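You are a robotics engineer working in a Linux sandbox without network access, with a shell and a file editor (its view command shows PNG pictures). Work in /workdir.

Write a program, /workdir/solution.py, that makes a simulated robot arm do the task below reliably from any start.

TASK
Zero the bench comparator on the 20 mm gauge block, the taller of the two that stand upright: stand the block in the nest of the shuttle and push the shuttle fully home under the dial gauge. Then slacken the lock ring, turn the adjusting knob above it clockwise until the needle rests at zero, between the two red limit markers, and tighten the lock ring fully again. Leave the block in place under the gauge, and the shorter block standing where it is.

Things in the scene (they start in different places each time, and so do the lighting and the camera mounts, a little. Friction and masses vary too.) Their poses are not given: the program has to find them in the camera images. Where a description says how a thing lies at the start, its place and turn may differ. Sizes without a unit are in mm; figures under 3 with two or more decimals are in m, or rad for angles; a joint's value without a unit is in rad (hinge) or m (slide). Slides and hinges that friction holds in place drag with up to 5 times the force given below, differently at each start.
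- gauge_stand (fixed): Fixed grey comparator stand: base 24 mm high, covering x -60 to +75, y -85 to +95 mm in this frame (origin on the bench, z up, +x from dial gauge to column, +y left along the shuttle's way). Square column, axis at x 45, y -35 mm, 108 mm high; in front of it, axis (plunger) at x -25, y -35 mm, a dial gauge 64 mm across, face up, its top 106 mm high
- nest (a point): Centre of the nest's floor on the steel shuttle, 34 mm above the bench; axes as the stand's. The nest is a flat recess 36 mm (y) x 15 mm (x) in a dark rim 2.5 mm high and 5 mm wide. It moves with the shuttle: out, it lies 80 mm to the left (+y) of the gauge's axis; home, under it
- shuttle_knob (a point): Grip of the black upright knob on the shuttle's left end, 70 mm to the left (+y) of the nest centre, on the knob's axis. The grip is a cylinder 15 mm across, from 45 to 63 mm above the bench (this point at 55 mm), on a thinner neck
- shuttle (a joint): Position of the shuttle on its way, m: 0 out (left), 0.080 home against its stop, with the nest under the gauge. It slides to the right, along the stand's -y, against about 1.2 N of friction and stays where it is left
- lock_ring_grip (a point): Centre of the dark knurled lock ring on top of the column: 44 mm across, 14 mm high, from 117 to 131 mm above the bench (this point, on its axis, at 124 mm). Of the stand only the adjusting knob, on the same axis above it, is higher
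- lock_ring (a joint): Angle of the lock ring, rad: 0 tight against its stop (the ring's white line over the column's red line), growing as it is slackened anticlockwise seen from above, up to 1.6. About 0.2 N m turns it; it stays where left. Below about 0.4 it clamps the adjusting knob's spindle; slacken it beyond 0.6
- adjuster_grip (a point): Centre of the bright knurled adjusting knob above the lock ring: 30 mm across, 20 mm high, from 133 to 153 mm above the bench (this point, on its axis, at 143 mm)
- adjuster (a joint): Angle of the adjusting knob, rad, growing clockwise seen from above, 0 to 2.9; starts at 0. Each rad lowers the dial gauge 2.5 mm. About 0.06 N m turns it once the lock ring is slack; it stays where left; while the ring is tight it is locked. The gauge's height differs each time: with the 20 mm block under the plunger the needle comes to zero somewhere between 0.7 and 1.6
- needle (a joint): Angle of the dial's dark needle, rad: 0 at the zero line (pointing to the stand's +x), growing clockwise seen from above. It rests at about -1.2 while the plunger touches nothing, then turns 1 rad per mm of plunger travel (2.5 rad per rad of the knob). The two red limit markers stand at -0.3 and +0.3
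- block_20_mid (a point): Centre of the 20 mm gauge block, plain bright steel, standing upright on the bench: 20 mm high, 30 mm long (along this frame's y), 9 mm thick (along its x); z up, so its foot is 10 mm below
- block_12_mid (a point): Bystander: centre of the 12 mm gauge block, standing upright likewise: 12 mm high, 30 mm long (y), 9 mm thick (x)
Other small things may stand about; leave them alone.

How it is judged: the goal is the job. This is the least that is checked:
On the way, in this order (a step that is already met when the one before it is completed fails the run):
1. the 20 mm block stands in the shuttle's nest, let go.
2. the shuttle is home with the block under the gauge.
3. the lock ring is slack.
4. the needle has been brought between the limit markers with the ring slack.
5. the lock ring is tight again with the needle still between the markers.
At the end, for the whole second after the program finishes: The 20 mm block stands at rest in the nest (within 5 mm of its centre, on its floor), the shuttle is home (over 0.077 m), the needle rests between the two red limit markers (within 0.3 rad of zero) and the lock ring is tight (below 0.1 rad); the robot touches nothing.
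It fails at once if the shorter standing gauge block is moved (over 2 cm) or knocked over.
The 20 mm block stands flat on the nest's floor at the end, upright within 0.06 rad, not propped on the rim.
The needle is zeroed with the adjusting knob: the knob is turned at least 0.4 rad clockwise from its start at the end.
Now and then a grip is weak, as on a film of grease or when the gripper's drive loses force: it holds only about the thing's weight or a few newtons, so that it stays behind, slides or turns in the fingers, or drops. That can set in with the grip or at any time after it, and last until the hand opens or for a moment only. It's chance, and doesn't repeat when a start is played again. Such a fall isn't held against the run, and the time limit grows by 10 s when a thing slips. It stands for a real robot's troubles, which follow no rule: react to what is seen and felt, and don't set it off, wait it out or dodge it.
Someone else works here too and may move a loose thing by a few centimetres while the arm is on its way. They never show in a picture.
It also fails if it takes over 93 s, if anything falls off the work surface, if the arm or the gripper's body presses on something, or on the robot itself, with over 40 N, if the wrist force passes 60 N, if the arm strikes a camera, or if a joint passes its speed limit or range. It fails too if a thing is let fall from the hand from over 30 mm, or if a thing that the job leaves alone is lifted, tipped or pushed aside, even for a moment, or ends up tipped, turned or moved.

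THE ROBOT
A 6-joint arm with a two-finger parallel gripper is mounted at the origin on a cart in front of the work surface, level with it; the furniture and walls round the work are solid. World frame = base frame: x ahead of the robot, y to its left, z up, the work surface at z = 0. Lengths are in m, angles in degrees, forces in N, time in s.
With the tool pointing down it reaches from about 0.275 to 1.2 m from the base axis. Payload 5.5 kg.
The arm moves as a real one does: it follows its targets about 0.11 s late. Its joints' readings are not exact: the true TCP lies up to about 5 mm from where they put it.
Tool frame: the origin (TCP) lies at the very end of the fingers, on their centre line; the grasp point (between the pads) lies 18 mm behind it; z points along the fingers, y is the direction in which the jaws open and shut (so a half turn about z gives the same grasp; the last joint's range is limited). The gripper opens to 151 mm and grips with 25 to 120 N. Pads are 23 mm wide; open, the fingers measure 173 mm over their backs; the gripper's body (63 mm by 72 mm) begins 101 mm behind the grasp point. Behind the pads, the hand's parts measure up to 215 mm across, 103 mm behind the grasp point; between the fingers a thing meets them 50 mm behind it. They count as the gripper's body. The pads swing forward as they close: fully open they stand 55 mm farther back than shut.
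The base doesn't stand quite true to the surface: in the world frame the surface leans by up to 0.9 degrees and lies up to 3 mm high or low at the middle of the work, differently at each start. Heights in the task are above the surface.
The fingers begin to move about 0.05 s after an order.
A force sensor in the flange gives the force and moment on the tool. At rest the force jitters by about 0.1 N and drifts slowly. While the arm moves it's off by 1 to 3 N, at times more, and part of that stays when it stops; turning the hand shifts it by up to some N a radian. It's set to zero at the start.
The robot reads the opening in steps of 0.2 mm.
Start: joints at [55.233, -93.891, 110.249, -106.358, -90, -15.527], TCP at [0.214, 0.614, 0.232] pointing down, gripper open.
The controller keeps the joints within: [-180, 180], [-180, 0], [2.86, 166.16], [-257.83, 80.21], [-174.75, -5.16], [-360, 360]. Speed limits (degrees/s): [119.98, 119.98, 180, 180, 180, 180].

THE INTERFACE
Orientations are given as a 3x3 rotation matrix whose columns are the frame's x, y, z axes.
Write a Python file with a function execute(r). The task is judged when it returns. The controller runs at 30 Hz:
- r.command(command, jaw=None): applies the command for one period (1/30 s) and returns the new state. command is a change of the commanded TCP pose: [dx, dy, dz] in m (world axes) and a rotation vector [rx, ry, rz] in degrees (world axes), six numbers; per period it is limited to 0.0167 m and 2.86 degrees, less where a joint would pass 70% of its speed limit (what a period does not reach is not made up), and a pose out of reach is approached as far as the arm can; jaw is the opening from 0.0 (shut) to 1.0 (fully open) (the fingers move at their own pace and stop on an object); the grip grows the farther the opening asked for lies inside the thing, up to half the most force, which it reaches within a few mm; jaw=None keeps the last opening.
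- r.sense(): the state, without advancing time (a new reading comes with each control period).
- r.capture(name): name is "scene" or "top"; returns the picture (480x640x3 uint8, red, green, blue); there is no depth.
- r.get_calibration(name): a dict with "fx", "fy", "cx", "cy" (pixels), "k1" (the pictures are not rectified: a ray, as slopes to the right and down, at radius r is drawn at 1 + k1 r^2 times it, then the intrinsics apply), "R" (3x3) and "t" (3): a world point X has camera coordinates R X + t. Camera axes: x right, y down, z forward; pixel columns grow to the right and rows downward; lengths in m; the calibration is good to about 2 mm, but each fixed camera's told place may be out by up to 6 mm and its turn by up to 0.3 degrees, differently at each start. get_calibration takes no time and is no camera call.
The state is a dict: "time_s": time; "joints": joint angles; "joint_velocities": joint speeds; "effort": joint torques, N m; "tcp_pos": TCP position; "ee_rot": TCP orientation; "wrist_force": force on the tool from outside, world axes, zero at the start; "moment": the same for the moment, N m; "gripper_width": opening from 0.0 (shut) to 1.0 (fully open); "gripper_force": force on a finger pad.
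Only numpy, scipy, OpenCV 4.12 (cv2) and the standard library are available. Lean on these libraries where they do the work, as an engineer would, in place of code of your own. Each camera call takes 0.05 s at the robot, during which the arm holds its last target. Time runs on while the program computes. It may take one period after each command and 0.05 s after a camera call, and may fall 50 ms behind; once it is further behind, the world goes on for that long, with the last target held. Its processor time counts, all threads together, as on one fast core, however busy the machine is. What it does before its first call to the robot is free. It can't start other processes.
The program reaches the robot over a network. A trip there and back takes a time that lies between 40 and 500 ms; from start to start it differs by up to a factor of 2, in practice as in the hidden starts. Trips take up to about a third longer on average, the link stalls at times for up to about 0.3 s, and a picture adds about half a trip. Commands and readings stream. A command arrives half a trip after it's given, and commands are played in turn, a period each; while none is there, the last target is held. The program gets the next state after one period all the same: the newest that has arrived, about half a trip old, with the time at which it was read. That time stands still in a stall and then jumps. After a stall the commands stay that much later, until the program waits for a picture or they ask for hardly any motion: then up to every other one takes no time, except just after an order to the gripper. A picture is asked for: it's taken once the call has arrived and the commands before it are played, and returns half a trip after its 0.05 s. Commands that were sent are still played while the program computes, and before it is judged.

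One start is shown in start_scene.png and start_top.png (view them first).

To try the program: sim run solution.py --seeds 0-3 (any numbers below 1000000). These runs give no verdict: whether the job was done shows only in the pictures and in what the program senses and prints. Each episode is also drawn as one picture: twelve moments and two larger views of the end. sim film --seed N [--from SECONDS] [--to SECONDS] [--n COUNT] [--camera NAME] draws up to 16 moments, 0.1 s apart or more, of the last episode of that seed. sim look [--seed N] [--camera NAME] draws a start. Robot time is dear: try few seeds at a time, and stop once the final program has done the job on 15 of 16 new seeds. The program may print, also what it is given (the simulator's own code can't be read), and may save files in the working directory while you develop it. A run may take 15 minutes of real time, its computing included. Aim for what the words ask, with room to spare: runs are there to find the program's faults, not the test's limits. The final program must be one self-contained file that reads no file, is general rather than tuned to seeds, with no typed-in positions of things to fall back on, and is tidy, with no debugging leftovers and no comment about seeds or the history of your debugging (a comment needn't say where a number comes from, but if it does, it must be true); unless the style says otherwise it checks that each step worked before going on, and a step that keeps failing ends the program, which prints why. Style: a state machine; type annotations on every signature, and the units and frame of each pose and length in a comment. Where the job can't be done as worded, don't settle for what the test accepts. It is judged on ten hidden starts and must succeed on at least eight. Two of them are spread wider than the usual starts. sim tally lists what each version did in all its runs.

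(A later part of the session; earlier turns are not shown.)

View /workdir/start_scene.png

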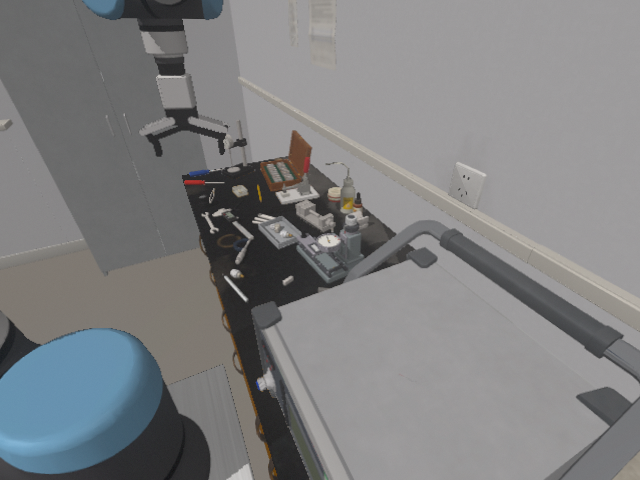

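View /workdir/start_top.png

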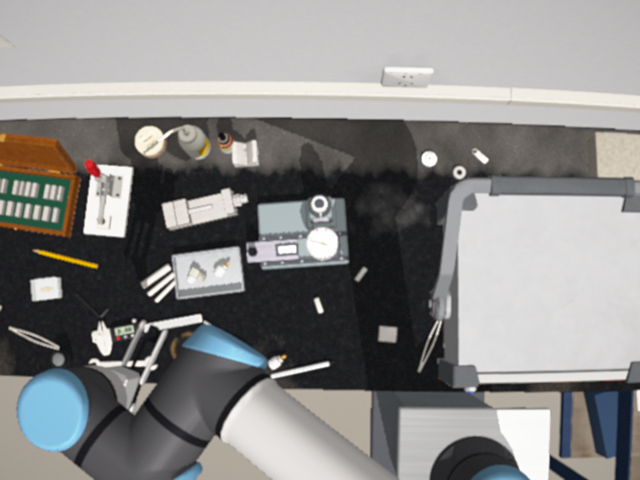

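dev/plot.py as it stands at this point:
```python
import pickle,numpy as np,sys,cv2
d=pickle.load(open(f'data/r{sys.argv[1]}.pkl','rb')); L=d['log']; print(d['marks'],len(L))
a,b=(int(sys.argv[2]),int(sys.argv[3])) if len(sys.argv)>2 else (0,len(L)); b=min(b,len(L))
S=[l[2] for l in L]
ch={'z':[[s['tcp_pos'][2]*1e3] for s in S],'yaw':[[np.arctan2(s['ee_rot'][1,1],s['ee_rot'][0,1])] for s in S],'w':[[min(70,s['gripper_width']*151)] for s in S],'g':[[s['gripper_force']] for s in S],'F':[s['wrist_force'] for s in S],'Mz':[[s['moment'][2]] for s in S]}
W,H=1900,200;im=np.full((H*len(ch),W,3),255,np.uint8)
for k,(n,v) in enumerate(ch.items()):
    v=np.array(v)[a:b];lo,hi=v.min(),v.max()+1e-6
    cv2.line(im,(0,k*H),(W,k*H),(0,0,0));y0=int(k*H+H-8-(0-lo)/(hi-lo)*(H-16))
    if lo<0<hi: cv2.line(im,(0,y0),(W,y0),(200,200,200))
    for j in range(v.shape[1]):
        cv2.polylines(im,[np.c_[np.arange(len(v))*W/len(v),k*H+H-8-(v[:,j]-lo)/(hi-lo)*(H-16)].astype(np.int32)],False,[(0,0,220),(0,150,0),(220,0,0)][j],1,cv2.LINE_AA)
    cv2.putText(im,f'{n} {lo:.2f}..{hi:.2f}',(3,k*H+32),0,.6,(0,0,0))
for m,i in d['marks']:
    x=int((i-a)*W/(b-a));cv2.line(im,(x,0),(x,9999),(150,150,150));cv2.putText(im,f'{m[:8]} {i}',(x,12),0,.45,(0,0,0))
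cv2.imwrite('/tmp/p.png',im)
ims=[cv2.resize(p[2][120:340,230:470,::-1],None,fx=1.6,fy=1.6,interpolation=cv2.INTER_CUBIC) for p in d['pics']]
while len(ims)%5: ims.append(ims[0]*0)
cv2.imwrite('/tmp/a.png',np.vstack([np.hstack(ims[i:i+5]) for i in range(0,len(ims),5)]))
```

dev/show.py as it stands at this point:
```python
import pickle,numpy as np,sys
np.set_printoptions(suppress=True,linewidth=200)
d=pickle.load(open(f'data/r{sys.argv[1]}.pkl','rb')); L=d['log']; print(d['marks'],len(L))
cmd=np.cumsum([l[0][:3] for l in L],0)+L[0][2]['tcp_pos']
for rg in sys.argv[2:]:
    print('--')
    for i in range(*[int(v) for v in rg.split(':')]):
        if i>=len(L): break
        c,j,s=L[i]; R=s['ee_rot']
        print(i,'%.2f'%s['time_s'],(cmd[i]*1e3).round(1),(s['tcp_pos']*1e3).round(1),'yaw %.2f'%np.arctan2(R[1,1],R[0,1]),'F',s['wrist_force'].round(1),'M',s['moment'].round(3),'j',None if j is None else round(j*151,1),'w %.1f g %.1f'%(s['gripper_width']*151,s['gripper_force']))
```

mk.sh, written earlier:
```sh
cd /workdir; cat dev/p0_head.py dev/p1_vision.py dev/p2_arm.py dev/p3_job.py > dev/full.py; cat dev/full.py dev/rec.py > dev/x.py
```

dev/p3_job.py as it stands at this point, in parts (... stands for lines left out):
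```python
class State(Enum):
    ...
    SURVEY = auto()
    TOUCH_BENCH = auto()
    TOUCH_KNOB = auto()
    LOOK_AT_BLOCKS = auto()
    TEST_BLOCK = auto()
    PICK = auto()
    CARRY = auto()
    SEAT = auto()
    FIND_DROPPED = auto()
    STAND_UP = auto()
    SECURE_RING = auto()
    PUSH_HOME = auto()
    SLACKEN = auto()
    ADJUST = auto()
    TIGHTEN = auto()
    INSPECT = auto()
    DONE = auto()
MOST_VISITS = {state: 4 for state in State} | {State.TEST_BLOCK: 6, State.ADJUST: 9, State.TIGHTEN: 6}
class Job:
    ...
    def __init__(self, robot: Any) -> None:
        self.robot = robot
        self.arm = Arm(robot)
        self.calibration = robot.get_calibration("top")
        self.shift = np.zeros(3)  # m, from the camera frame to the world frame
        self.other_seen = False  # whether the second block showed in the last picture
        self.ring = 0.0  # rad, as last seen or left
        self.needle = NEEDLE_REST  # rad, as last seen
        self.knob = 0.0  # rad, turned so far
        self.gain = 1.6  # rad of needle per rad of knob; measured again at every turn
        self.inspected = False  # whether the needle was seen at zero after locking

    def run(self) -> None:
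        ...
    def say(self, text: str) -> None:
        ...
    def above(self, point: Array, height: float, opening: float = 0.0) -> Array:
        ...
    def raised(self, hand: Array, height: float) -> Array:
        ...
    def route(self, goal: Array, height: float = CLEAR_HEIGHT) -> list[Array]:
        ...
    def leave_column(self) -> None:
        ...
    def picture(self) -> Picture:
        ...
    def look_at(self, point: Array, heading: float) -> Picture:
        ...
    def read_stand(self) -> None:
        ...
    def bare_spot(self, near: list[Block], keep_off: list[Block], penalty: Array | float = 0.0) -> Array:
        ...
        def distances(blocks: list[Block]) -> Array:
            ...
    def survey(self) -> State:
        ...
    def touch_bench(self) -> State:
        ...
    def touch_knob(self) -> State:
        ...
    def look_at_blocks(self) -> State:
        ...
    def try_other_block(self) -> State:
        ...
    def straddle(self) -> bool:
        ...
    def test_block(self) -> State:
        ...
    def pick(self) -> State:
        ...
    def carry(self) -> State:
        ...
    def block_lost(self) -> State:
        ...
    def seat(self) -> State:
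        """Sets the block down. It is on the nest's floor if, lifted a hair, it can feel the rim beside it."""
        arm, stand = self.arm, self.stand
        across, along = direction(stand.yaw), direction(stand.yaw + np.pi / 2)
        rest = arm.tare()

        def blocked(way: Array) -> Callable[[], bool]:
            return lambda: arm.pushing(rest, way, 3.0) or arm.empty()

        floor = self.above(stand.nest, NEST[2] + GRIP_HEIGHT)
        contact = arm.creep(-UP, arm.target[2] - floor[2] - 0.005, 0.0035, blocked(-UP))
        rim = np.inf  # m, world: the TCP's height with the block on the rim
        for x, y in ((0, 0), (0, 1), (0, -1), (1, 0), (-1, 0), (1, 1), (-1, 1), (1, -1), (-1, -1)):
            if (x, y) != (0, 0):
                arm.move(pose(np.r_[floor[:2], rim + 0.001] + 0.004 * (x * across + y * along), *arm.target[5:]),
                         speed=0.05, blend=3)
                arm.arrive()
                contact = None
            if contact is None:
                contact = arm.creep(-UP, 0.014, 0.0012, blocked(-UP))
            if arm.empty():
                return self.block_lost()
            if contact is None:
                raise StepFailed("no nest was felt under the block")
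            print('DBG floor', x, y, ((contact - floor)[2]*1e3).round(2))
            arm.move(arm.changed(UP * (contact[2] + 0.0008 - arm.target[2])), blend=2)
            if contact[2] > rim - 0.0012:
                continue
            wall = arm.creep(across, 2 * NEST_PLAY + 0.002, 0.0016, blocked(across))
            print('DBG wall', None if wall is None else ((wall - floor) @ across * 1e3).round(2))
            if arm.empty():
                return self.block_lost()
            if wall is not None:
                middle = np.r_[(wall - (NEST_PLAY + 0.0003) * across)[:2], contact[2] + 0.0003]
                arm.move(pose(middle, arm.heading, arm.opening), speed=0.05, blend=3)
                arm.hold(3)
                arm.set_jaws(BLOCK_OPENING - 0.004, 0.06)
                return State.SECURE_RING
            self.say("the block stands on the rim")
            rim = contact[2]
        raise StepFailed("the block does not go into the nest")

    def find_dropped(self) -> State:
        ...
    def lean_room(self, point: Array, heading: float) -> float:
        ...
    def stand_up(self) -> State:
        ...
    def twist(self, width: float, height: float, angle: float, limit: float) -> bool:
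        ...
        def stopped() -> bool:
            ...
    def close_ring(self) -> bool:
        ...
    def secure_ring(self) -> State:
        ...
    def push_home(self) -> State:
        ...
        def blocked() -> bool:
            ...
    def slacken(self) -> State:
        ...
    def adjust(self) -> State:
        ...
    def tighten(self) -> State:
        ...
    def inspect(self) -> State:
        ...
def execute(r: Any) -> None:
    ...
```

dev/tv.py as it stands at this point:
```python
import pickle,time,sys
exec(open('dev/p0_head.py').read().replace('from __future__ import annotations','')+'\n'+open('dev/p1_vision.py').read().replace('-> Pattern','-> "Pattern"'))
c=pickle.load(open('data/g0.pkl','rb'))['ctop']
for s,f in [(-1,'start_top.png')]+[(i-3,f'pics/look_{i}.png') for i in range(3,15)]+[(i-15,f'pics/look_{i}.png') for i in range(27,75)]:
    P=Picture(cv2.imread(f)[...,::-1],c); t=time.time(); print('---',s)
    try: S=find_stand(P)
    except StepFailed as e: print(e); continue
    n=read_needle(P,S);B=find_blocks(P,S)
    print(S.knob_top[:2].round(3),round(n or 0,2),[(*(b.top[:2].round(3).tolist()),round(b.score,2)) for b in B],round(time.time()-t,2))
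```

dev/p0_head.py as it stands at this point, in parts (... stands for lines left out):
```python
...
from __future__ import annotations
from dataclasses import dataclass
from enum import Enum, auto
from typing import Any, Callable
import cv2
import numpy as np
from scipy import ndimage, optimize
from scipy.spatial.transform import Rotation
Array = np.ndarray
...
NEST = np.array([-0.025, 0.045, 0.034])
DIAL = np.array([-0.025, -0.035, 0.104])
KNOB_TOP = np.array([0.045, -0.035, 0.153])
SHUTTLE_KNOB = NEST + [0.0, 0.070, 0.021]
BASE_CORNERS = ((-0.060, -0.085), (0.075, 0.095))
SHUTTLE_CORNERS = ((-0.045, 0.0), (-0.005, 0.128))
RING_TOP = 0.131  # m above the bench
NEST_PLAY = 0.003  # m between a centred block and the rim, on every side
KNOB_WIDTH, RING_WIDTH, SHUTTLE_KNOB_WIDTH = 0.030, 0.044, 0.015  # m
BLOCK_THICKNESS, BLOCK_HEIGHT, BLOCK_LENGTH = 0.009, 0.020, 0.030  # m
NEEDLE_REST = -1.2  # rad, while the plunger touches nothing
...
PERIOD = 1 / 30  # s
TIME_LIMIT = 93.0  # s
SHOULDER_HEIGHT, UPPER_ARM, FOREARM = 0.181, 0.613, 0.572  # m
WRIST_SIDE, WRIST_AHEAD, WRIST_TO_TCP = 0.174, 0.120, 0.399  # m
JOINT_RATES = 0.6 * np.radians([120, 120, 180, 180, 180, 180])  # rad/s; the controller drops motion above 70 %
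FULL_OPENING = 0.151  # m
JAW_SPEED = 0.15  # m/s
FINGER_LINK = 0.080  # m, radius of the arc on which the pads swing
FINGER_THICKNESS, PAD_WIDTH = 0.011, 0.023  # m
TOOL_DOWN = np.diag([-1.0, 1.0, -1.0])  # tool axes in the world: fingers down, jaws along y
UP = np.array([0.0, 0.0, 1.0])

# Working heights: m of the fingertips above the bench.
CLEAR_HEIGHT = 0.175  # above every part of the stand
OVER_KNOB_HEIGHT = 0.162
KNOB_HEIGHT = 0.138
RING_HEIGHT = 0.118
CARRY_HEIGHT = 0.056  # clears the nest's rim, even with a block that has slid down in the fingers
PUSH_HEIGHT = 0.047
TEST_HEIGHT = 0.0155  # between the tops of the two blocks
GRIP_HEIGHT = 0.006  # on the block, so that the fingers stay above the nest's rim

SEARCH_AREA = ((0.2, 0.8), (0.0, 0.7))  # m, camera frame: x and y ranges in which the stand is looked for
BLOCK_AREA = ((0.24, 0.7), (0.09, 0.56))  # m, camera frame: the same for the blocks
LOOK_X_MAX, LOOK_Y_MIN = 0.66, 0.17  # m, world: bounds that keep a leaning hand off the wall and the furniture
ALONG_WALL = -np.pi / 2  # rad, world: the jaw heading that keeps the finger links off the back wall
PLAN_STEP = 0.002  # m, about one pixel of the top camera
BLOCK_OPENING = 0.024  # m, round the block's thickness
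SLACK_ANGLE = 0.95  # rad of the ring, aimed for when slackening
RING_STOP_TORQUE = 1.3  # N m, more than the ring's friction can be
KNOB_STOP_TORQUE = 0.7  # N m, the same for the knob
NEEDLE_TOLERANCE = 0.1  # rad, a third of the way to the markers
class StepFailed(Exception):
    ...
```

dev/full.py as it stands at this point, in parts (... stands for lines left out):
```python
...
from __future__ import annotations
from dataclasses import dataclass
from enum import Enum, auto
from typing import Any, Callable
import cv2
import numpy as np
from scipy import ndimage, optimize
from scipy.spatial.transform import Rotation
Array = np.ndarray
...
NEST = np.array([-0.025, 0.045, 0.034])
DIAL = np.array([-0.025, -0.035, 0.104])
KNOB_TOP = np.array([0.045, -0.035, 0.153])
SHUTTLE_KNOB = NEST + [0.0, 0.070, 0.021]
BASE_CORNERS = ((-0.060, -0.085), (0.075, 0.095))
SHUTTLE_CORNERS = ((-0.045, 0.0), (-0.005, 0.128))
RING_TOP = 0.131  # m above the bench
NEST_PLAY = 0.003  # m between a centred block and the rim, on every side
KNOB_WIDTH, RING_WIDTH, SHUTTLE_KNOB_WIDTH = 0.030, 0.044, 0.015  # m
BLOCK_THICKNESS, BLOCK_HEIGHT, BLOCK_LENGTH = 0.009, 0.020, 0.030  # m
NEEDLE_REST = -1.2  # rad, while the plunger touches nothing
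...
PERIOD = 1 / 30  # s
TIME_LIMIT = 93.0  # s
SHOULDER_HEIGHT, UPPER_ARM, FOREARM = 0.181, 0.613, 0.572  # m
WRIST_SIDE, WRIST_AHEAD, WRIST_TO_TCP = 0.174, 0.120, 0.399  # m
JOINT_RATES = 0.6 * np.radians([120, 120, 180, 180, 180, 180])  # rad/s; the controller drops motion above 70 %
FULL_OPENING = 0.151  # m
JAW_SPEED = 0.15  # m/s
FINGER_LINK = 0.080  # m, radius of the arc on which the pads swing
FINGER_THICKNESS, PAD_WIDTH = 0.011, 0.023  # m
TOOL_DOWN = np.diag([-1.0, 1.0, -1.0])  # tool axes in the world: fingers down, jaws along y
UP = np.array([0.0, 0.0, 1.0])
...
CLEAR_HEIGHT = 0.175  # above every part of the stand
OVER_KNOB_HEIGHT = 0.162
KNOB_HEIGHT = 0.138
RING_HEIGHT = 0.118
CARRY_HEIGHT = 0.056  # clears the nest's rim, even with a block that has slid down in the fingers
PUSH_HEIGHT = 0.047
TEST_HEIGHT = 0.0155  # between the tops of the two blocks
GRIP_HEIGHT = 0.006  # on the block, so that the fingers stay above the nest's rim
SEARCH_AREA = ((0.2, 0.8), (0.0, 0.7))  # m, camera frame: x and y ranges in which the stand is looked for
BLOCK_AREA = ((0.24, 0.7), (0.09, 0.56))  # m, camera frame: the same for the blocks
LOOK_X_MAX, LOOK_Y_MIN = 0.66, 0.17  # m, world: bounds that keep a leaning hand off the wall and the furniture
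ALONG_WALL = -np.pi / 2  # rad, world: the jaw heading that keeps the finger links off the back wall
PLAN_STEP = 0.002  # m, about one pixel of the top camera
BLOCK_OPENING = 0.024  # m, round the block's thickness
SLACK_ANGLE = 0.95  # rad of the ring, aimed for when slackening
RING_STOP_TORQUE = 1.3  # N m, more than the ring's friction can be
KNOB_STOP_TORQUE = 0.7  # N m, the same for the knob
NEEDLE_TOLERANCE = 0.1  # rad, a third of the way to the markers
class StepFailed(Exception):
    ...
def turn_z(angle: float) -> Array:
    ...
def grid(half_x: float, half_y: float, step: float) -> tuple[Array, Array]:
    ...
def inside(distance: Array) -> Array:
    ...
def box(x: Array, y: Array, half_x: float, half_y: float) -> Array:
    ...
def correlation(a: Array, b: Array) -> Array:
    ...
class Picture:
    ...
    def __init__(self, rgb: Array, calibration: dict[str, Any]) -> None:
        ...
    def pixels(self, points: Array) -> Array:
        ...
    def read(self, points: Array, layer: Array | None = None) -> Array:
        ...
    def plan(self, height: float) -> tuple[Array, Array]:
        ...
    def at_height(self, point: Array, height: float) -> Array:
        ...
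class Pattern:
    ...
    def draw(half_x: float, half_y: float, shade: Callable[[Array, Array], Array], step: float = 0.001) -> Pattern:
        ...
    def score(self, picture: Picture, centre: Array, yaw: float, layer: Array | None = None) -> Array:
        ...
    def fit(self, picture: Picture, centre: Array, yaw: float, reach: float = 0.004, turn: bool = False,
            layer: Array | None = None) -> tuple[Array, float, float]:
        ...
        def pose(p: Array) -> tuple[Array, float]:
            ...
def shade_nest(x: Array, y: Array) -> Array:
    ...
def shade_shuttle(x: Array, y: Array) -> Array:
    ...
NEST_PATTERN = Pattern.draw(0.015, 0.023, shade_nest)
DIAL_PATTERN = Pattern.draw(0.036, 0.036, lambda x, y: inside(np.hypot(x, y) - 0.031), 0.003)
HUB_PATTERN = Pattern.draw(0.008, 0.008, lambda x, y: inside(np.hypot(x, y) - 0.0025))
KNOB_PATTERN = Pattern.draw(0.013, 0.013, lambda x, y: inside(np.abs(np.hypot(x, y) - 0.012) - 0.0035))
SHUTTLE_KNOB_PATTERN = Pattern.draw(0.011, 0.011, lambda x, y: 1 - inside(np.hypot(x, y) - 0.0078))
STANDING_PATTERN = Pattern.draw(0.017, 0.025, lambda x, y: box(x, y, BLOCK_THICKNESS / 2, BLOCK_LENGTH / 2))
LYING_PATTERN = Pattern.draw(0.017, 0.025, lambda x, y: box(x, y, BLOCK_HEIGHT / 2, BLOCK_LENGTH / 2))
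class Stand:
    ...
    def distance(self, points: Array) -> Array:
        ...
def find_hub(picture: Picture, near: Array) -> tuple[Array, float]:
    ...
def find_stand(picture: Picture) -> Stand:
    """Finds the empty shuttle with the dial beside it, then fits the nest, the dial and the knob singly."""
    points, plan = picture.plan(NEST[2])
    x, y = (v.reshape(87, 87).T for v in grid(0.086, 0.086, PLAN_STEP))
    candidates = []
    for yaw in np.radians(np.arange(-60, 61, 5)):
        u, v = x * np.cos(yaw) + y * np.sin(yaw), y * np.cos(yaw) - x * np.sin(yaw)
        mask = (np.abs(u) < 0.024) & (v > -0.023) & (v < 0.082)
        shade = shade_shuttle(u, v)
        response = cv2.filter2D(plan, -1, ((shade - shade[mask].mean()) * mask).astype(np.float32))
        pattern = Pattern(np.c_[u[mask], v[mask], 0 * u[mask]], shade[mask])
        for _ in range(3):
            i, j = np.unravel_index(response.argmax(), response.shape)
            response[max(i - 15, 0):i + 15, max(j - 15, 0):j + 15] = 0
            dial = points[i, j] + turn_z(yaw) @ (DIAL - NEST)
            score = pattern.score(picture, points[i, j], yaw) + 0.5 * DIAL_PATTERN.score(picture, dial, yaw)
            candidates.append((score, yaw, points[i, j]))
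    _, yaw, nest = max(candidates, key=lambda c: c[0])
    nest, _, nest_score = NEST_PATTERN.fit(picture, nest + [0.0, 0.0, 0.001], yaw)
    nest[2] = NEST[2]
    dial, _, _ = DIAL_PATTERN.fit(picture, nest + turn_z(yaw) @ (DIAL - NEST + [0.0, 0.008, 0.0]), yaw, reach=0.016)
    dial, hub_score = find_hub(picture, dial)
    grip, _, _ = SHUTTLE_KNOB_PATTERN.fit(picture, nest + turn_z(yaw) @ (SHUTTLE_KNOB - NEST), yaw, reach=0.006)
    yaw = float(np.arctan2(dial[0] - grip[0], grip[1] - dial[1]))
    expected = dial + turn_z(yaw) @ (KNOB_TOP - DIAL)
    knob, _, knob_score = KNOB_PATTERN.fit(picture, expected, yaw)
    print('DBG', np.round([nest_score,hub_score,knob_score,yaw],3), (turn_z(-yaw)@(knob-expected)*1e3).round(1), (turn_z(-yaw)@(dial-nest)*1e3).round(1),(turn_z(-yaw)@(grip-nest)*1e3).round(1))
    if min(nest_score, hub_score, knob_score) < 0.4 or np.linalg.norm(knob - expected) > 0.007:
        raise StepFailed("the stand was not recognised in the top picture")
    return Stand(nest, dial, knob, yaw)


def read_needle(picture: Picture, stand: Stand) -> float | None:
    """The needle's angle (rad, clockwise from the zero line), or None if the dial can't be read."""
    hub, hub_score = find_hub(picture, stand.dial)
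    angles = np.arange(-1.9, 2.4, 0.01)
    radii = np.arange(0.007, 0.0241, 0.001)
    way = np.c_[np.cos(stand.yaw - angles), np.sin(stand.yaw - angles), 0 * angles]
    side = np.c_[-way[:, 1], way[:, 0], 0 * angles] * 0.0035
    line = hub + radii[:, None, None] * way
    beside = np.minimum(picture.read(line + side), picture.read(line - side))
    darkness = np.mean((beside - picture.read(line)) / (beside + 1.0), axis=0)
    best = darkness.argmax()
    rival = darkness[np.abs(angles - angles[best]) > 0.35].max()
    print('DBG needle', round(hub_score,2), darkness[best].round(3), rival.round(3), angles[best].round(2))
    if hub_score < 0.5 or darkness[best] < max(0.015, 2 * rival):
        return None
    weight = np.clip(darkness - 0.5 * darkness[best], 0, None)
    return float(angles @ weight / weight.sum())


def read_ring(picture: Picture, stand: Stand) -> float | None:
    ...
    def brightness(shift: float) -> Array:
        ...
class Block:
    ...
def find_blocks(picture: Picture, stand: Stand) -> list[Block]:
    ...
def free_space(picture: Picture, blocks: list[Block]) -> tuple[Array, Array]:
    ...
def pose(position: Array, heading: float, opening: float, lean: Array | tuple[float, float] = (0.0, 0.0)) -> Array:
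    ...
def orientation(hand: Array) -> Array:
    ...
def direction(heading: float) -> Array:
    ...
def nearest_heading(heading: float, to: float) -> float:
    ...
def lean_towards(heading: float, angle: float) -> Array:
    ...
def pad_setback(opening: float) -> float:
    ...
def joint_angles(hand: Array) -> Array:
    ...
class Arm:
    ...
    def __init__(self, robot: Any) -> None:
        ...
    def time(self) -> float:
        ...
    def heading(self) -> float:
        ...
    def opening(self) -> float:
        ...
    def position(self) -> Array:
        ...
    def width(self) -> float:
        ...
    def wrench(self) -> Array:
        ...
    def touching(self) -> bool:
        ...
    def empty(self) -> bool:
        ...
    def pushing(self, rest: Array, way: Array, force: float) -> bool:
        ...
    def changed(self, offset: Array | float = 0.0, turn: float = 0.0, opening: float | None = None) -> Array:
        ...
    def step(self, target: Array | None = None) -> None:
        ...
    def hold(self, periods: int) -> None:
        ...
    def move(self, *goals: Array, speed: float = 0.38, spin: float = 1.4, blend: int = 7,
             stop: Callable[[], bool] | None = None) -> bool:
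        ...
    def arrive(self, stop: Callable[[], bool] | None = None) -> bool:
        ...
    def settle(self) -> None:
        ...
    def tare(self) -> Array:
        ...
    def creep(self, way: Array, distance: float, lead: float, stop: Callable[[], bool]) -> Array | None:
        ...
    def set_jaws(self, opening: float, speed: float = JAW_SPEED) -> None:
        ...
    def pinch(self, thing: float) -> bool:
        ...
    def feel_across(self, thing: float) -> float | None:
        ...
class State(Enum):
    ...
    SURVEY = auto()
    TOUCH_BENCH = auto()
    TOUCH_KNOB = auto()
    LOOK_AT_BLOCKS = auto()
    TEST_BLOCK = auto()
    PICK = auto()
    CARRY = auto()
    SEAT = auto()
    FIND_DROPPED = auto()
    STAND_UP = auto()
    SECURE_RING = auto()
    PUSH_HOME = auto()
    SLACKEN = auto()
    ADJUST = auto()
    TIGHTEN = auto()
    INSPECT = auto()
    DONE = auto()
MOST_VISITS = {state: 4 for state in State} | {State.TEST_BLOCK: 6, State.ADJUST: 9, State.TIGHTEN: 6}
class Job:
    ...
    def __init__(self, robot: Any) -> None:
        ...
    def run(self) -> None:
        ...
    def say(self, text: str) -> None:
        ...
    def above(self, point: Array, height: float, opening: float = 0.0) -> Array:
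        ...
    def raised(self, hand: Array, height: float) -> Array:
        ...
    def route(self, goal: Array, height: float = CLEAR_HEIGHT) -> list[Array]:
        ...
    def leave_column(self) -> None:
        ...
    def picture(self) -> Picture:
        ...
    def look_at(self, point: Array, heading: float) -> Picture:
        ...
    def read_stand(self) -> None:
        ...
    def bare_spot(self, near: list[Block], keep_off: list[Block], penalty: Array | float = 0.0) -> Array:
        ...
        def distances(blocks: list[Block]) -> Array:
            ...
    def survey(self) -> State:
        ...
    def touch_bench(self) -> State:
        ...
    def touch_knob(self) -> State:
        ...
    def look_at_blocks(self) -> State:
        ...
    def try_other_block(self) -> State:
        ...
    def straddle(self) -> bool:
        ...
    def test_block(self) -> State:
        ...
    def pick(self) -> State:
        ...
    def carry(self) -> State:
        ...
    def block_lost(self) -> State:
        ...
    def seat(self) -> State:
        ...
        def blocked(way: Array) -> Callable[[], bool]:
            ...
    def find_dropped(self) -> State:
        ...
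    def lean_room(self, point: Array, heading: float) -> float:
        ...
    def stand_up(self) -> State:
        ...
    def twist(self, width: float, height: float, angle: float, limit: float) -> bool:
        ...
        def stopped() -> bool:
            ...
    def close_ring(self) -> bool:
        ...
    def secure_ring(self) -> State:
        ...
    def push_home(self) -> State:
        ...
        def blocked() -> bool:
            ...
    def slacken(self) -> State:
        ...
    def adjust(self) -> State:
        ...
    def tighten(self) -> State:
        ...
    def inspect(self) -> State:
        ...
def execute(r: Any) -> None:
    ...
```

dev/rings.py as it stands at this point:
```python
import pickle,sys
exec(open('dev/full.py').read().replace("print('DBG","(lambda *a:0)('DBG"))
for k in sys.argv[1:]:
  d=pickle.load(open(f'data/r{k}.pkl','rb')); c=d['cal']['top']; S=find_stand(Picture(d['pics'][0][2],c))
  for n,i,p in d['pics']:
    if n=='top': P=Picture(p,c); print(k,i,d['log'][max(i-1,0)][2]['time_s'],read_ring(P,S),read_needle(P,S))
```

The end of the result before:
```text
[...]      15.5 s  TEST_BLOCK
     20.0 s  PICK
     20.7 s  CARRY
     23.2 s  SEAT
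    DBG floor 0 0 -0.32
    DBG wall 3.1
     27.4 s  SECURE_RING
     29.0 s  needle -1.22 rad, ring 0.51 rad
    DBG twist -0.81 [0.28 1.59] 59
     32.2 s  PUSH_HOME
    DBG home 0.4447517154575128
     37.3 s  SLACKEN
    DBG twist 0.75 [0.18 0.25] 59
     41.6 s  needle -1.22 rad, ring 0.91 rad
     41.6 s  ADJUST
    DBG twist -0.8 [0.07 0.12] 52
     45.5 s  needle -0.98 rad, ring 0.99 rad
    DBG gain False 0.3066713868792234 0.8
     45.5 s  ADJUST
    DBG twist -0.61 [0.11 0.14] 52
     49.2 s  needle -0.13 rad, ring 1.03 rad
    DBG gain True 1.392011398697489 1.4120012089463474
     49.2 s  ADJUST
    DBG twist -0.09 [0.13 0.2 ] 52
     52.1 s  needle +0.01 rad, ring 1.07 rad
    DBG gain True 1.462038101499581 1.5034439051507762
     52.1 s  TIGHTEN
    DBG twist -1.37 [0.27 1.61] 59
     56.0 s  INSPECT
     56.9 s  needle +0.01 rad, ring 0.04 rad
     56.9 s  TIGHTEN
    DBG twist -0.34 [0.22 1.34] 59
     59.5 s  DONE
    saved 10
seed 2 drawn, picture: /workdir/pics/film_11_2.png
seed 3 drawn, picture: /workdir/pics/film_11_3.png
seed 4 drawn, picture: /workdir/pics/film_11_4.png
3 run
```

```bash
cd /workdir; python3 - <<'E'
s=open('dev/p3_job.py').read()
s=s.replace("floor[2] - 0.005, 0.0035","floor[2] - 0.007, 0.0035").replace("arm.creep(-UP, 0.014, 0.0012, blocked(-UP))","arm.creep(-UP, 0.017, 0.0013, blocked(-UP))")
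s=s.replace("""                arm.set_jaws(BLOCK_OPENING - 0.004, 0.06)
""","""                arm.set_jaws(BLOCK_OPENING - 0.004, 0.06)
                self.shift[2] += np.clip(contact[2] - floor[2], -0.004, 0.004)  # the bench's height at the stand
""")
s=s.replace("self.gain = 1.6 ","self.gain = 1.5 ")
open('dev/p3_job.py','w').write(s)
s=open('dev/p0_head.py').read().replace("KNOB_HEIGHT = 0.138","KNOB_HEIGHT = 0.139");open('dev/p0_head.py','w').write(s)
E
cat > dev/f1.py <<'E'
class Faulty(Job):
    tossed=False
    def carry(self):
        if self.tossed: 
            if not hasattr(self,'off'):
                self.off=1; self.stand.nest=self.stand.nest+0.0045*direction(self.stand.yaw+np.pi/2)
            return super().carry()
        self.tossed=True; arm=self.arm; b=self.blocks[0]
        way=max((direction(arm.heading),-direction(arm.heading)),key=lambda w:min(self.stand.distance(b.top+.05*w),np.linalg.norm(b.top+.05*w-self.blocks[1].top),(b.top+.05*w)[1]-.15))
        arm.move(arm.changed(UP*.022)); arm.hold(4)
        for i in range(7): arm.step(arm.changed(way*[.002,.004,.005,.005,.005,.004,.002][i],opening=.04 if i>=3 else None))
        arm.hold(6)
        return self.block_lost()
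def execute(r):
    try: Faulty(r).run()
    except StepFailed as f: print('Stopped',f)
E
sh dev/mk.sh; cat dev/full.py dev/f1.py dev/rec.py > dev/y.py; sim run dev/y.py --seeds 5-6 | grep -v "DBG needle\|DBG ring\|DBG Stand\|DBG \[" | cut -c1-260
```

```text
seed 5: ran (60.98 s, 0.68 s of it while the program computed)
  peaks (forces smoothed over 0.04 s; joint_speed as a share of its limit): {'wrist_N': 24.08, 'joint_speed': 0.56}
  printed:
      0.0 s  SURVEY
      0.0 s  TOUCH_BENCH
      5.4 s  TOUCH_KNOB
    DBG shift [ 5.3 -3.3  0.3]
     11.3 s  LOOK_AT_BLOCKS
    DBG moved {0: (array([-0.1,  0.1,  0. ]), 0.95), 1: (array([-0.,  0.,  0.]), 0.94)}
     12.0 s  TEST_BLOCK
     15.3 s  TEST_BLOCK
     18.8 s  PICK
     19.4 s  CARRY
     20.2 s  the block has slipped from the fingers
     20.4 s  FIND_DROPPED
    DBG dropped [Block(top=array([0.4537224 , 0.41979262, 0.016     ]), yaw=np.float64(-1.616484986271108), score=0.9375672834467815, lying=False, floor=0.0)] [0.45467717 0.43269774 0.02816657]
     23.9 s  PICK
     24.6 s  CARRY
     26.6 s  SEAT
    DBG floor 0 0 -1.44
    DBG wall 2.95
     30.8 s  SECURE_RING
     32.5 s  needle -1.24 rad, ring 0.55 rad
    DBG twist -0.85 [0.25 1.56] 60
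     35.7 s  PUSH_HOME
    DBG home -0.3709364014325502
     40.6 s  SLACKEN
    DBG twist 0.75 [0.05 0.24] 60
     45.2 s  needle -1.24 rad, ring 0.90 rad
     45.2 s  ADJUST
    DBG twist -0.8 [0.04 0.11] 52
     49.0 s  needle -0.81 rad, ring 0.96 rad
    DBG gain False 0.5355831447421847 0.8
     49.0 s  ADJUST
    DBG twist -0.54 [0.05 0.12] 52
     52.4 s  needle -0.05 rad, ring 1.01 rad
    DBG gain True 1.411047471843379 1.3426398484911952
     52.4 s  TIGHTEN
    DBG twist -1.31 [0.22 1.66] 60
     56.2 s  INSPECT
     57.0 s  needle -0.04 rad, ring 0.02 rad
     57.0 s  TIGHTEN
    DBG twist -0.32 [0.33 1.58] 60
     59.5 s  DONE
    saved 11
seed 6: ran (80.67 s, 0.88 s of it while the program computed)
  peaks (forces smoothed over 0.04 s; joint_speed as a share of its limit): {'wrist_N': 31.46, 'joint_speed': 0.6}
  printed:
      0.0 s  SURVEY
      0.0 s  TOUCH_BENCH
      5.4 s  TOUCH_KNOB
    DBG shift [ 1.5 -1.7  3.1]
     12.1 s  LOOK_AT_BLOCKS
    DBG moved {0: (array([0., 0., 0.]), 0.95), 1: (array([-0.,  0.,  0.]), 0.95)}
     13.3 s  TEST_BLOCK
     16.9 s  PICK
     17.7 s  CARRY
     18.5 s  the block has slipped from the fingers
     18.7 s  FIND_DROPPED
    DBG dropped [Block(top=array([0.4451688 , 0.25687124, 0.007     ]), yaw=np.float64(-1.9040428160446903), score=0.959036607898667, lying=True, floor=0.0)] [0.44154027 0.24670406 0.02805775]
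     19.7 s  STAND_UP
    DBG standup [ 3.55065077e-02 -1.45196122e-03  9.33683979e+00] 18.123650550842285
     30.6 s  FIND_DROPPED
    DBG dropped [Block(top=array([0.41743661, 0.25344503, 0.016     ]), yaw=np.float64(-1.55969349857211), score=0.9510561060278192, lying=False, floor=0.0), Block(top=array([0.48694124, 0.19216616, 0.016     ]), yaw=np.float64(-2.973247943163931), score=0.816
     35.5 s  PICK
     36.3 s  CARRY
     38.3 s  SEAT
    DBG floor 0 0 1.29
    DBG wall None
     42.4 s  the block stands on the rim
    DBG floor 0 1 1.37
    DBG floor 0 -1 -1.13
    DBG wall 3.82
     46.5 s  SECURE_RING
     48.2 s  needle -1.23 rad, ring 0.75 rad
    DBG twist -1.05 [0.36 1.8 ] 60
     51.7 s  PUSH_HOME
    DBG home -0.6128900524826457
     57.5 s  SLACKEN
    DBG twist 0.75 [0.28 0.37] 60
     61.5 s  needle -1.20 rad, ring 0.92 rad
     61.5 s  ADJUST
    DBG twist -0.8 [0.15 0.21] 52
     65.3 s  needle -1.22 rad, ring 0.97 rad
    DBG gain False -0.02291456859769586 0.8
     65.3 s  ADJUST
    DBG twist -0.58 [0.17 0.21] 52
     68.5 s  needle -0.61 rad, ring 1.04 rad
    DBG gain False 1.0492916399275014 1.38
     68.5 s  ADJUST
    DBG twist -0.41 [0.16 0.21] 52
     72.0 s  needle +0.04 rad, ring 1.09 rad
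    DBG gain True 1.587986102479957 1.786708838656571
     72.0 s  TIGHTEN
    DBG twist -1.39 [0.4  1.49] 60
     75.9 s  INSPECT
     76.7 s  needle +0.04 rad, ring 0.03 rad
     76.7 s  TIGHTEN
    DBG twist -0.33 [0.34 1.72] 60
     79.2 s  DONE
    saved 12
seed 5 drawn, picture: /workdir/pics/film_13_5.png
seed 6 drawn, picture: /workdir/pics/film_13_6.png
2 run
```

```bash
cd /workdir; python3 dev/plot.py 12 500 1400
```

View /tmp/a.png

View /tmp/p.png

```text
[('SURVEY', 0), ('TOUCH_BENCH', 0), ('TOUCH_KNOB', 146), ('LOOK_AT_BLOCKS', 347), ('TEST_BLOCK', 381), ('PICK', 475), ('CARRY', 498), ('FIND_DROPPED', 527), ('STAND_UP', 558), ('FIND_DROPPED', 871), ('PICK', 1004), ('CARRY', 1026), ('SEAT', 1087), ('SECURE_RING', 1332), ('PUSH_HOME', 1481), ('SLACKEN', 1655), ('ADJUST', 1775), ('ADJUST', 1881), ('ADJUST', 1977), ('TIGHTEN', 2065), ('INSPECT', 2174), ('TIGHTEN', 2198)] 2266
```

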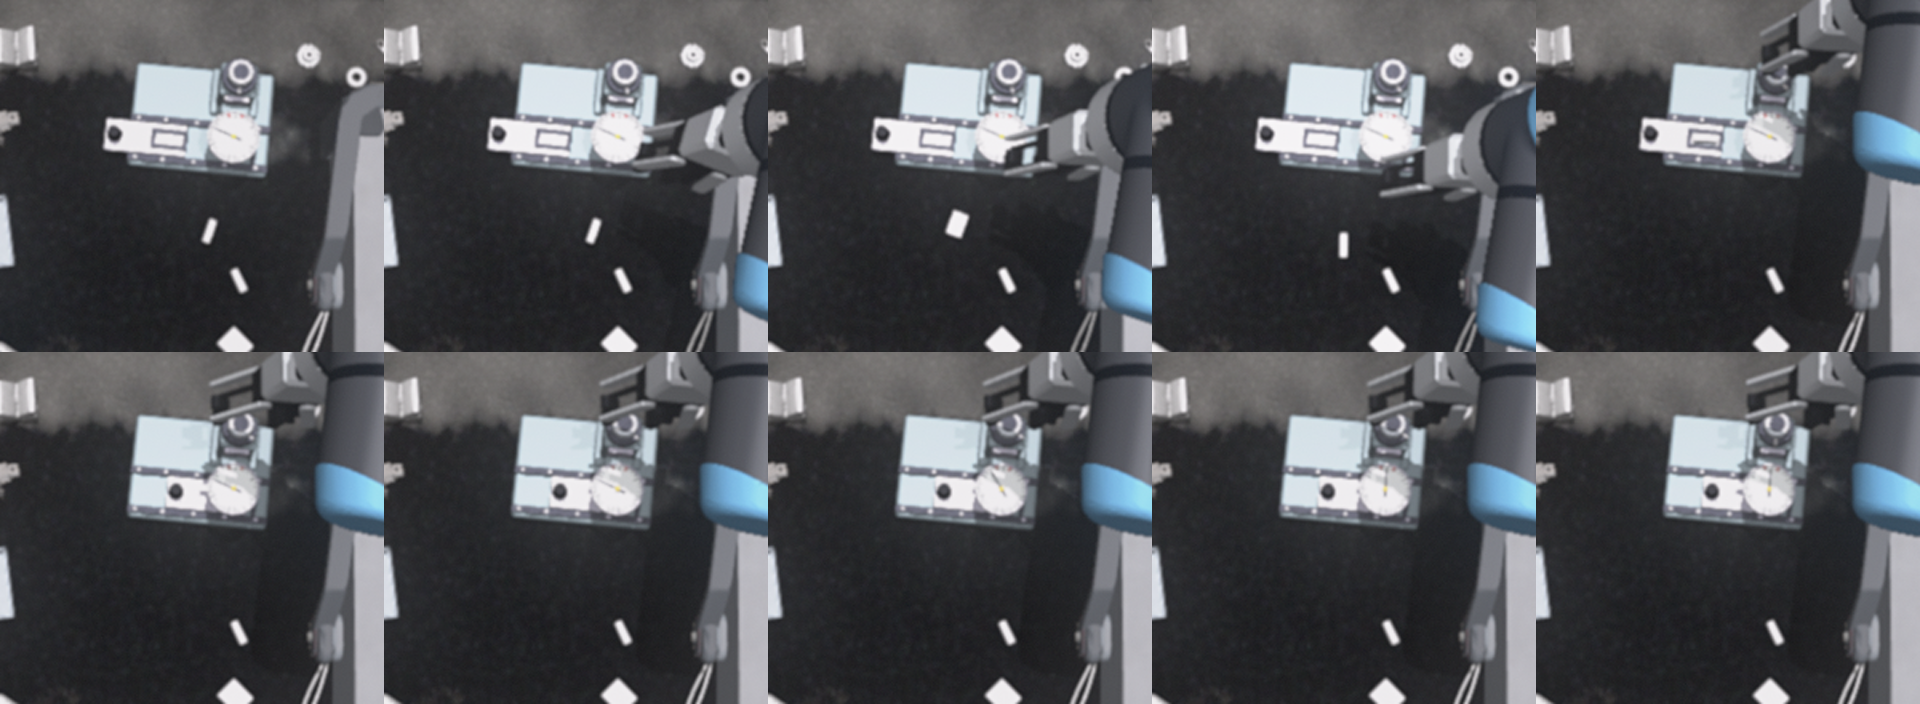

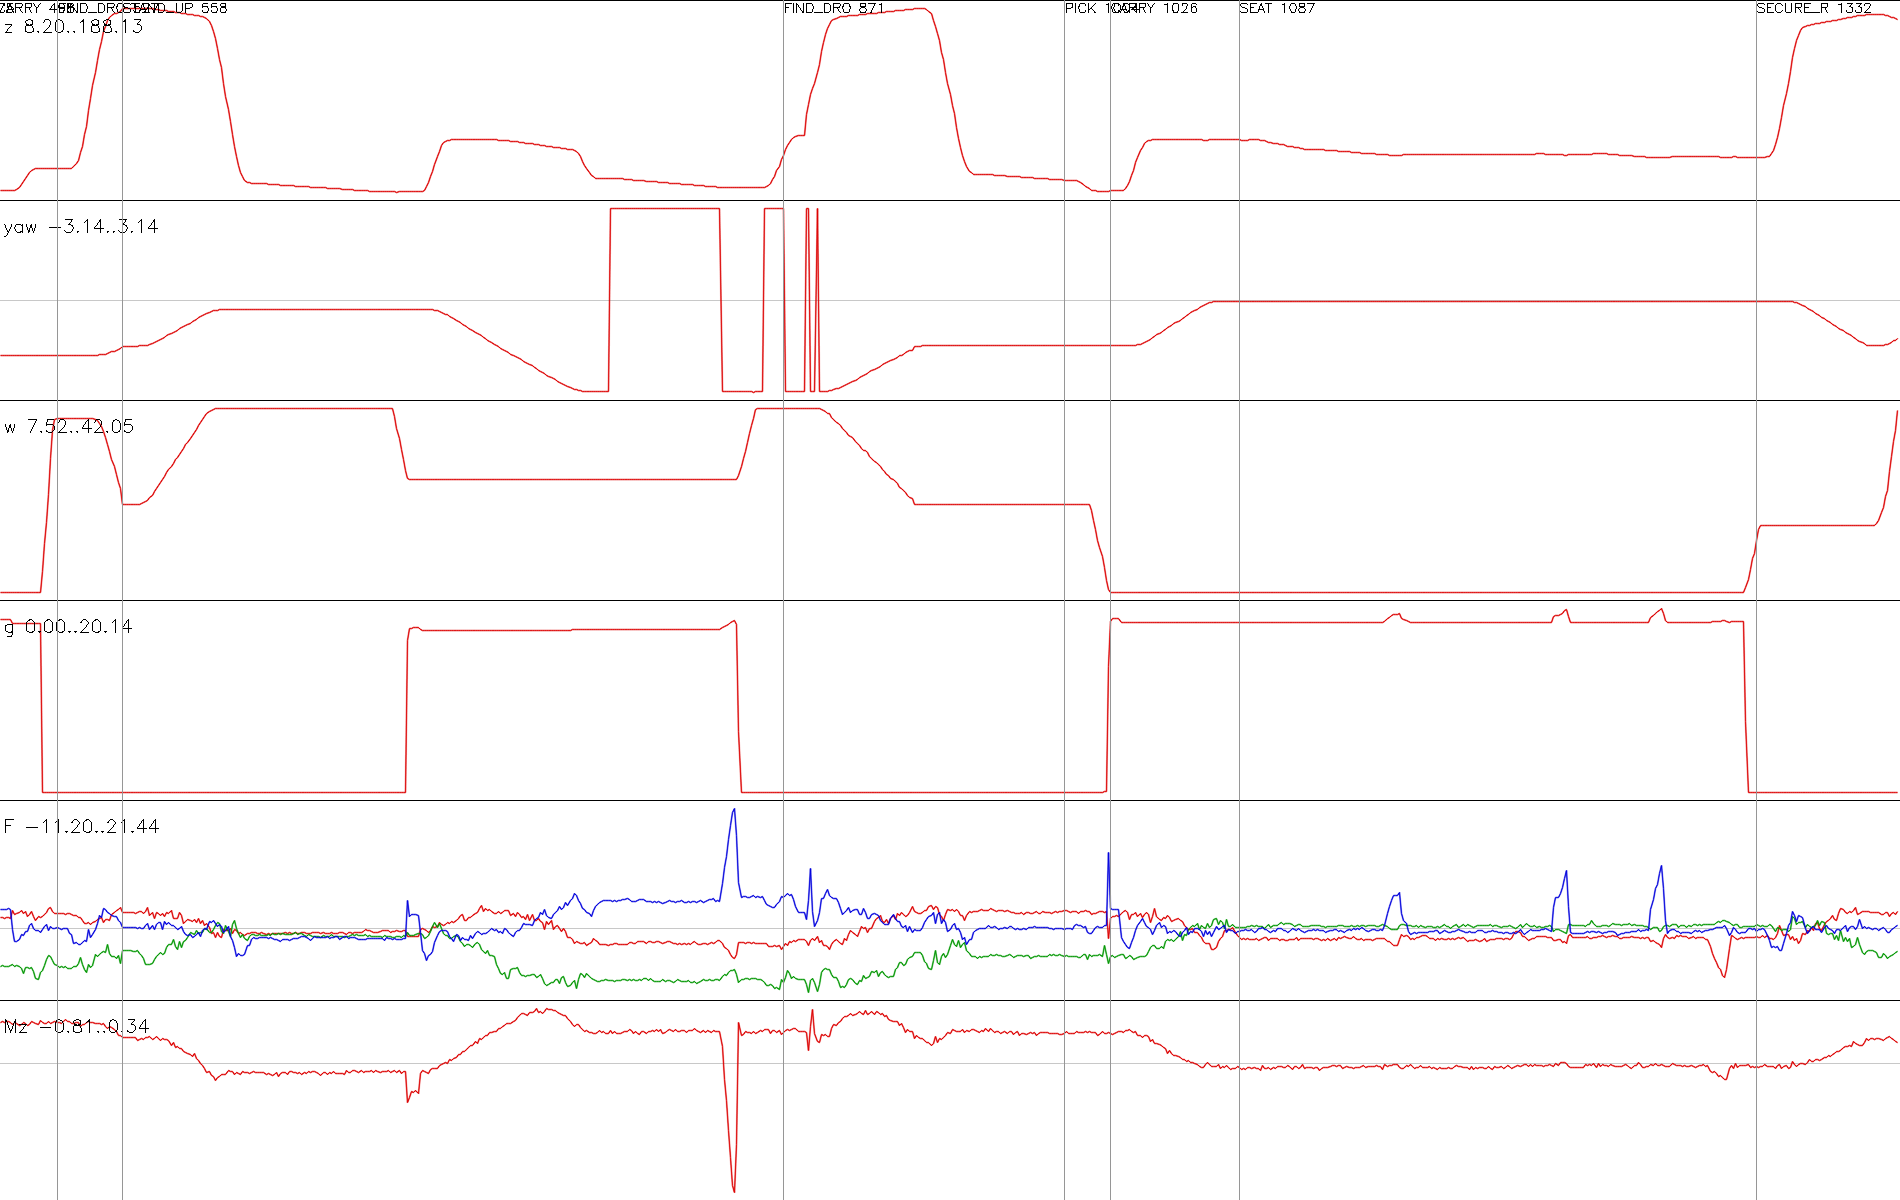

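```bash
cd /workdir; cat > dev/seated.py <<'E'
import pickle,sys
exec(open('dev/full.py').read().replace("print('DBG","(lambda *a:0)('DBG"))
rows=[]
for k in sys.argv[1:]:
    d=pickle.load(open(f'data/r{k}.pkl','rb')); c=d['cal']['top']; S=find_stand(Picture(d['pics'][0][2],c))
    i0=[i for m,i in d['marks'] if m=='SECURE_RING'][0]; p=[p for n,i,p in d['pics'] if i>i0][0]
    Y,X=np.meshgrid(np.arange(32,-32,-.2),np.arange(20,-20,-.2)); col=[]
    for im,z in ((d['pics'][0][2],0),(p,0)):
        P=Picture(im,c); uv=P.pixels(S.nest+np.stack([X,Y,X*0+z],-1)/1e3@turn_z(S.yaw).T).astype(np.float32)
        col.append(cv2.remap(im[...,::-1].copy(),uv,None,cv2.INTER_CUBIC))
    rows.append(np.vstack(col))
    Mz=np.array([l[2]['moment'][2] for l in d['log']]); ms=d['marks']+[('e',len(Mz))]
    print(k,[(m,round(Mz[i:j].max(),2)) for (m,i),(_,j) in zip(ms,ms[1:]) if m in('TIGHTEN','SECURE_RING')])
cv2.imwrite('/tmp/a.png',np.hstack(rows))
E
python3 dev/seated.py 8 9 10 11 12; python3 dev/show.py 11 $(python3 -c "
import pickle;d=pickle.load(open('data/r11.pkl','rb'));i=[i for m,i in d['marks'] if m=='SECURE_RING'][0];print(f'{i-66}:{i}:2')") | cut -c1-160
```

View /tmp/a.png

```text
8 [('SECURE_RING', np.float64(2.93)), ('TIGHTEN', np.float64(2.97)), ('TIGHTEN', np.float64(2.97))]
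9 [('SECURE_RING', np.float64(3.06)), ('TIGHTEN', np.float64(3.03)), ('TIGHTEN', np.float64(3.04))]
10 [('SECURE_RING', np.float64(2.7)), ('TIGHTEN', np.float64(2.73)), ('TIGHTEN', np.float64(2.74))]
11 [('SECURE_RING', np.float64(2.94)), ('TIGHTEN', np.float64(2.92)), ('TIGHTEN', np.float64(2.95))]
12 [('SECURE_RING', np.float64(3.12)), ('TIGHTEN', np.float64(3.16)), ('TIGHTEN', np.float64(3.03))]
[('SURVEY', 0), ('TOUCH_BENCH', 0), ('TOUCH_KNOB', 146), ('LOOK_AT_BLOCKS', 322), ('TEST_BLOCK', 343), ('TEST_BLOCK', 433), ('PICK', 535), ('CARRY', 554), ('FIN
--
819 28.63 [540.  294.3  41.6] [539.9 294.2  42.7] yaw -0.12 F [-0.8 -0.3 -0.2] M [-0.043  0.062 -0.009] j None w 7.5 g 18.9
821 28.70 [540.  294.3  41.2] [539.9 294.2  42.3] yaw -0.12 F [-1.  -0.4 -0. ] M [-0.046  0.06   0.002] j None w 7.5 g 18.9
823 28.77 [540.  294.3  40.9] [539.9 294.2  42. ] yaw -0.12 F [-1.  -0.6 -0.2] M [-0.047  0.054  0.002] j None w 7.5 g 18.9
825 28.83 [540.  294.3  40.5] [539.9 294.2  41.6] yaw -0.12 F [-0.7 -0.6 -0.5] M [-0.056  0.04   0.01 ] j None w 7.5 g 18.9
827 28.90 [540.  294.3  40.2] [539.9 294.2  41.3] yaw -0.12 F [-0.9 -0.8 -0.4] M [-0.05   0.061  0.016] j None w 7.5 g 18.9
829 28.97 [540.  294.3  39.8] [539.9 294.2  40.9] yaw -0.12 F [-0.7 -0.6 -0.4] M [-0.052  0.047  0.012] j None w 7.5 g 18.9
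831 29.03 [540.  294.3  39.4] [539.9 294.2  40.6] yaw -0.12 F [-0.7 -0.6 -0.3] M [-0.055  0.038  0.01 ] j None w 7.5 g 18.9
833 29.10 [540.  294.3  39.1] [539.9 294.2  40.2] yaw -0.12 F [-0.5 -0.6 -0.7] M [-0.054  0.054  0.008] j None w 7.5 g 18.9
835 29.16 [540.  294.3  38.7] [539.9 294.2  39.9] yaw -0.12 F [-0.7 -0.5 -0.4] M [-0.043  0.042  0.018] j None w 7.5 g 18.9
837 29.23 [540.  294.3  38.4] [539.9 294.2  39.5] yaw -0.12 F [-0.4 -0.4 -0.3] M [-0.046  0.04   0.012] j None w 7.5 g 18.9
839 29.30 [540.  294.3  38. ] [539.9 294.2  39.1] yaw -0.12 F [-0.6 -0.6 -0.2] M [-0.055  0.051  0.004] j None w 7.5 g 18.9
841 29.37 [540.  294.3  37.7] [540.  294.2  38.9] yaw -0.12 F [-1.7 -0.9  5.1] M [-0.203  0.403  0.031] j None w 7.5 g 19.6
843 29.43 [540.  294.3  39.3] [540.3 294.3  38.8] yaw -0.12 F [-2.3 -1.4  8.7] M [-0.305  0.651  0.027] j None w 7.5 g 20.1
845 29.50 [540.3 294.2  39.7] [540.6 294.4  38.7] yaw -0.12 F [-3.  -1.7 13.3] M [-0.415  0.982  0.024] j None w 7.5 g 20.8
847 29.56 [541.  294.1  39.7] [540.7 294.4  38.9] yaw -0.12 F [-0.5 -0.6  5.9] M [ 0.026 -0.008  0.016] j None w 7.5 g 19.8
849 29.63 [541.6 294.1  39.7] [540.1 294.3  39.2] yaw -0.12 F [-1.1 -0.7 -0.6] M [-0.062  0.124  0.015] j None w 7.5 g 18.9
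851 29.70 [541.7 294.   39.7] [540.3 294.2  39.5] yaw -0.12 F [-0.9 -0.5 -0.4] M [-0.064  0.063  0.012] j None w 7.5 g 18.9
853 29.77 [542.1 294.   39.7] [540.8 294.2  39.6] yaw -0.12 F [-1.3 -0.7 -0.8] M [-0.055  0.079  0.018] j None w 7.5 g 18.9
855 29.82 [542.6 293.9  39.7] [541.3 294.1  39.6] yaw -0.12 F [-1.  -0.8 -0.4] M [-0.065  0.041  0.009] j None w 7.5 g 18.9
857 29.90 [543.1 293.9  39.7] [541.6 294.   39.6] yaw -0.12 F [-0.9 -0.8 -0.3] M [-0.061  0.067  0.   ] j None w 7.5 g 18.9
859 29.97 [543.4 293.9  39.7] [542.  294.   39.6] yaw -0.12 F [-0.6 -0.8 -0.6] M [-0.055  0.072  0.007] j None w 7.5 g 18.9
861 30.02 [543.8 293.8  39.7] [542.4 293.9  39.6] yaw -0.12 F [-0.8 -0.8 -0.4] M [-0.065  0.064  0.014] j None w 7.5 g 18.9
863 30.10 [544.2 293.8  39.7] [542.8 293.9  39.6] yaw -0.12 F [-2.4  0.   0.2] M [ 0.068  0.779 -0.018] j None w 7.5 g 18.9
865 30.17 [544.5 293.7  39.7] [542.9 293.9  39.5] yaw -0.12 F [-3.9 -0.1  0. ] M [ 0.169  1.369 -0.035] j None w 7.5 g 19.0
867 30.23 [542.4 294.   39.6] [543.  293.8  39.3] yaw -0.12 F [-5.9  0.4  0.6] M [ 0.306  2.13  -0.055] j None w 7.5 g 19.0
869 30.30 [540.2 294.2  39.3] [543.1 293.8  39.2] yaw -0.12 F [-7.7  0.7  0.9] M [ 0.449  2.921 -0.077] j None w 7.5 g 19.1
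871 30.36 [539.6 294.3  39.2] [542.9 293.9  39.1] yaw -0.12 F [-4.8  0.7 -0.9] M [ 0.377  1.723 -0.052] j None w 7.5 g 18.9
873 30.43 [539.6 294.3  39.2] [542.3 293.9  39.4] yaw -0.12 F [ 0.1 -0.5 -0. ] M [-0.045 -0.063  0.001] j None w 7.5 g 19.0
875 30.50 [539.6 294.3  39.2] [540.8 294.1  39.3] yaw -0.12 F [-0.8 -0.6 -0.4] M [-0.044  0.092  0.018] j 8.9 w 7.5 g 19.0
877 30.57 [539.6 294.3  39.2] [539.9 294.2  39.1] yaw -0.12 F [-0.4 -0.3 -0.4] M [-0.031  0.086  0.003] j 12.6 w 7.5 g 19.0
879 30.63 [539.6 294.3  39.2] [539.6 294.2  39.1] yaw -0.12 F [-0.5 -0.4 -0.5] M [-0.039  0.041  0.01 ] j 16.3 w 7.5 g 19.0
881 30.70 [539.6 294.3  39.2] [539.6 294.2  39.1] yaw -0.12 F [-0.4 -0.4  0. ] M [-0.041  0.032  0.002] j 20.0 w 10.4 g 0.0
883 30.77 [539.6 294.3  39.2] [539.6 294.3  39.2] yaw -0.12 F [-0.3 -0.4  0.2] M [-0.027  0.027  0.009] j None w 14.2 g 0.0
```

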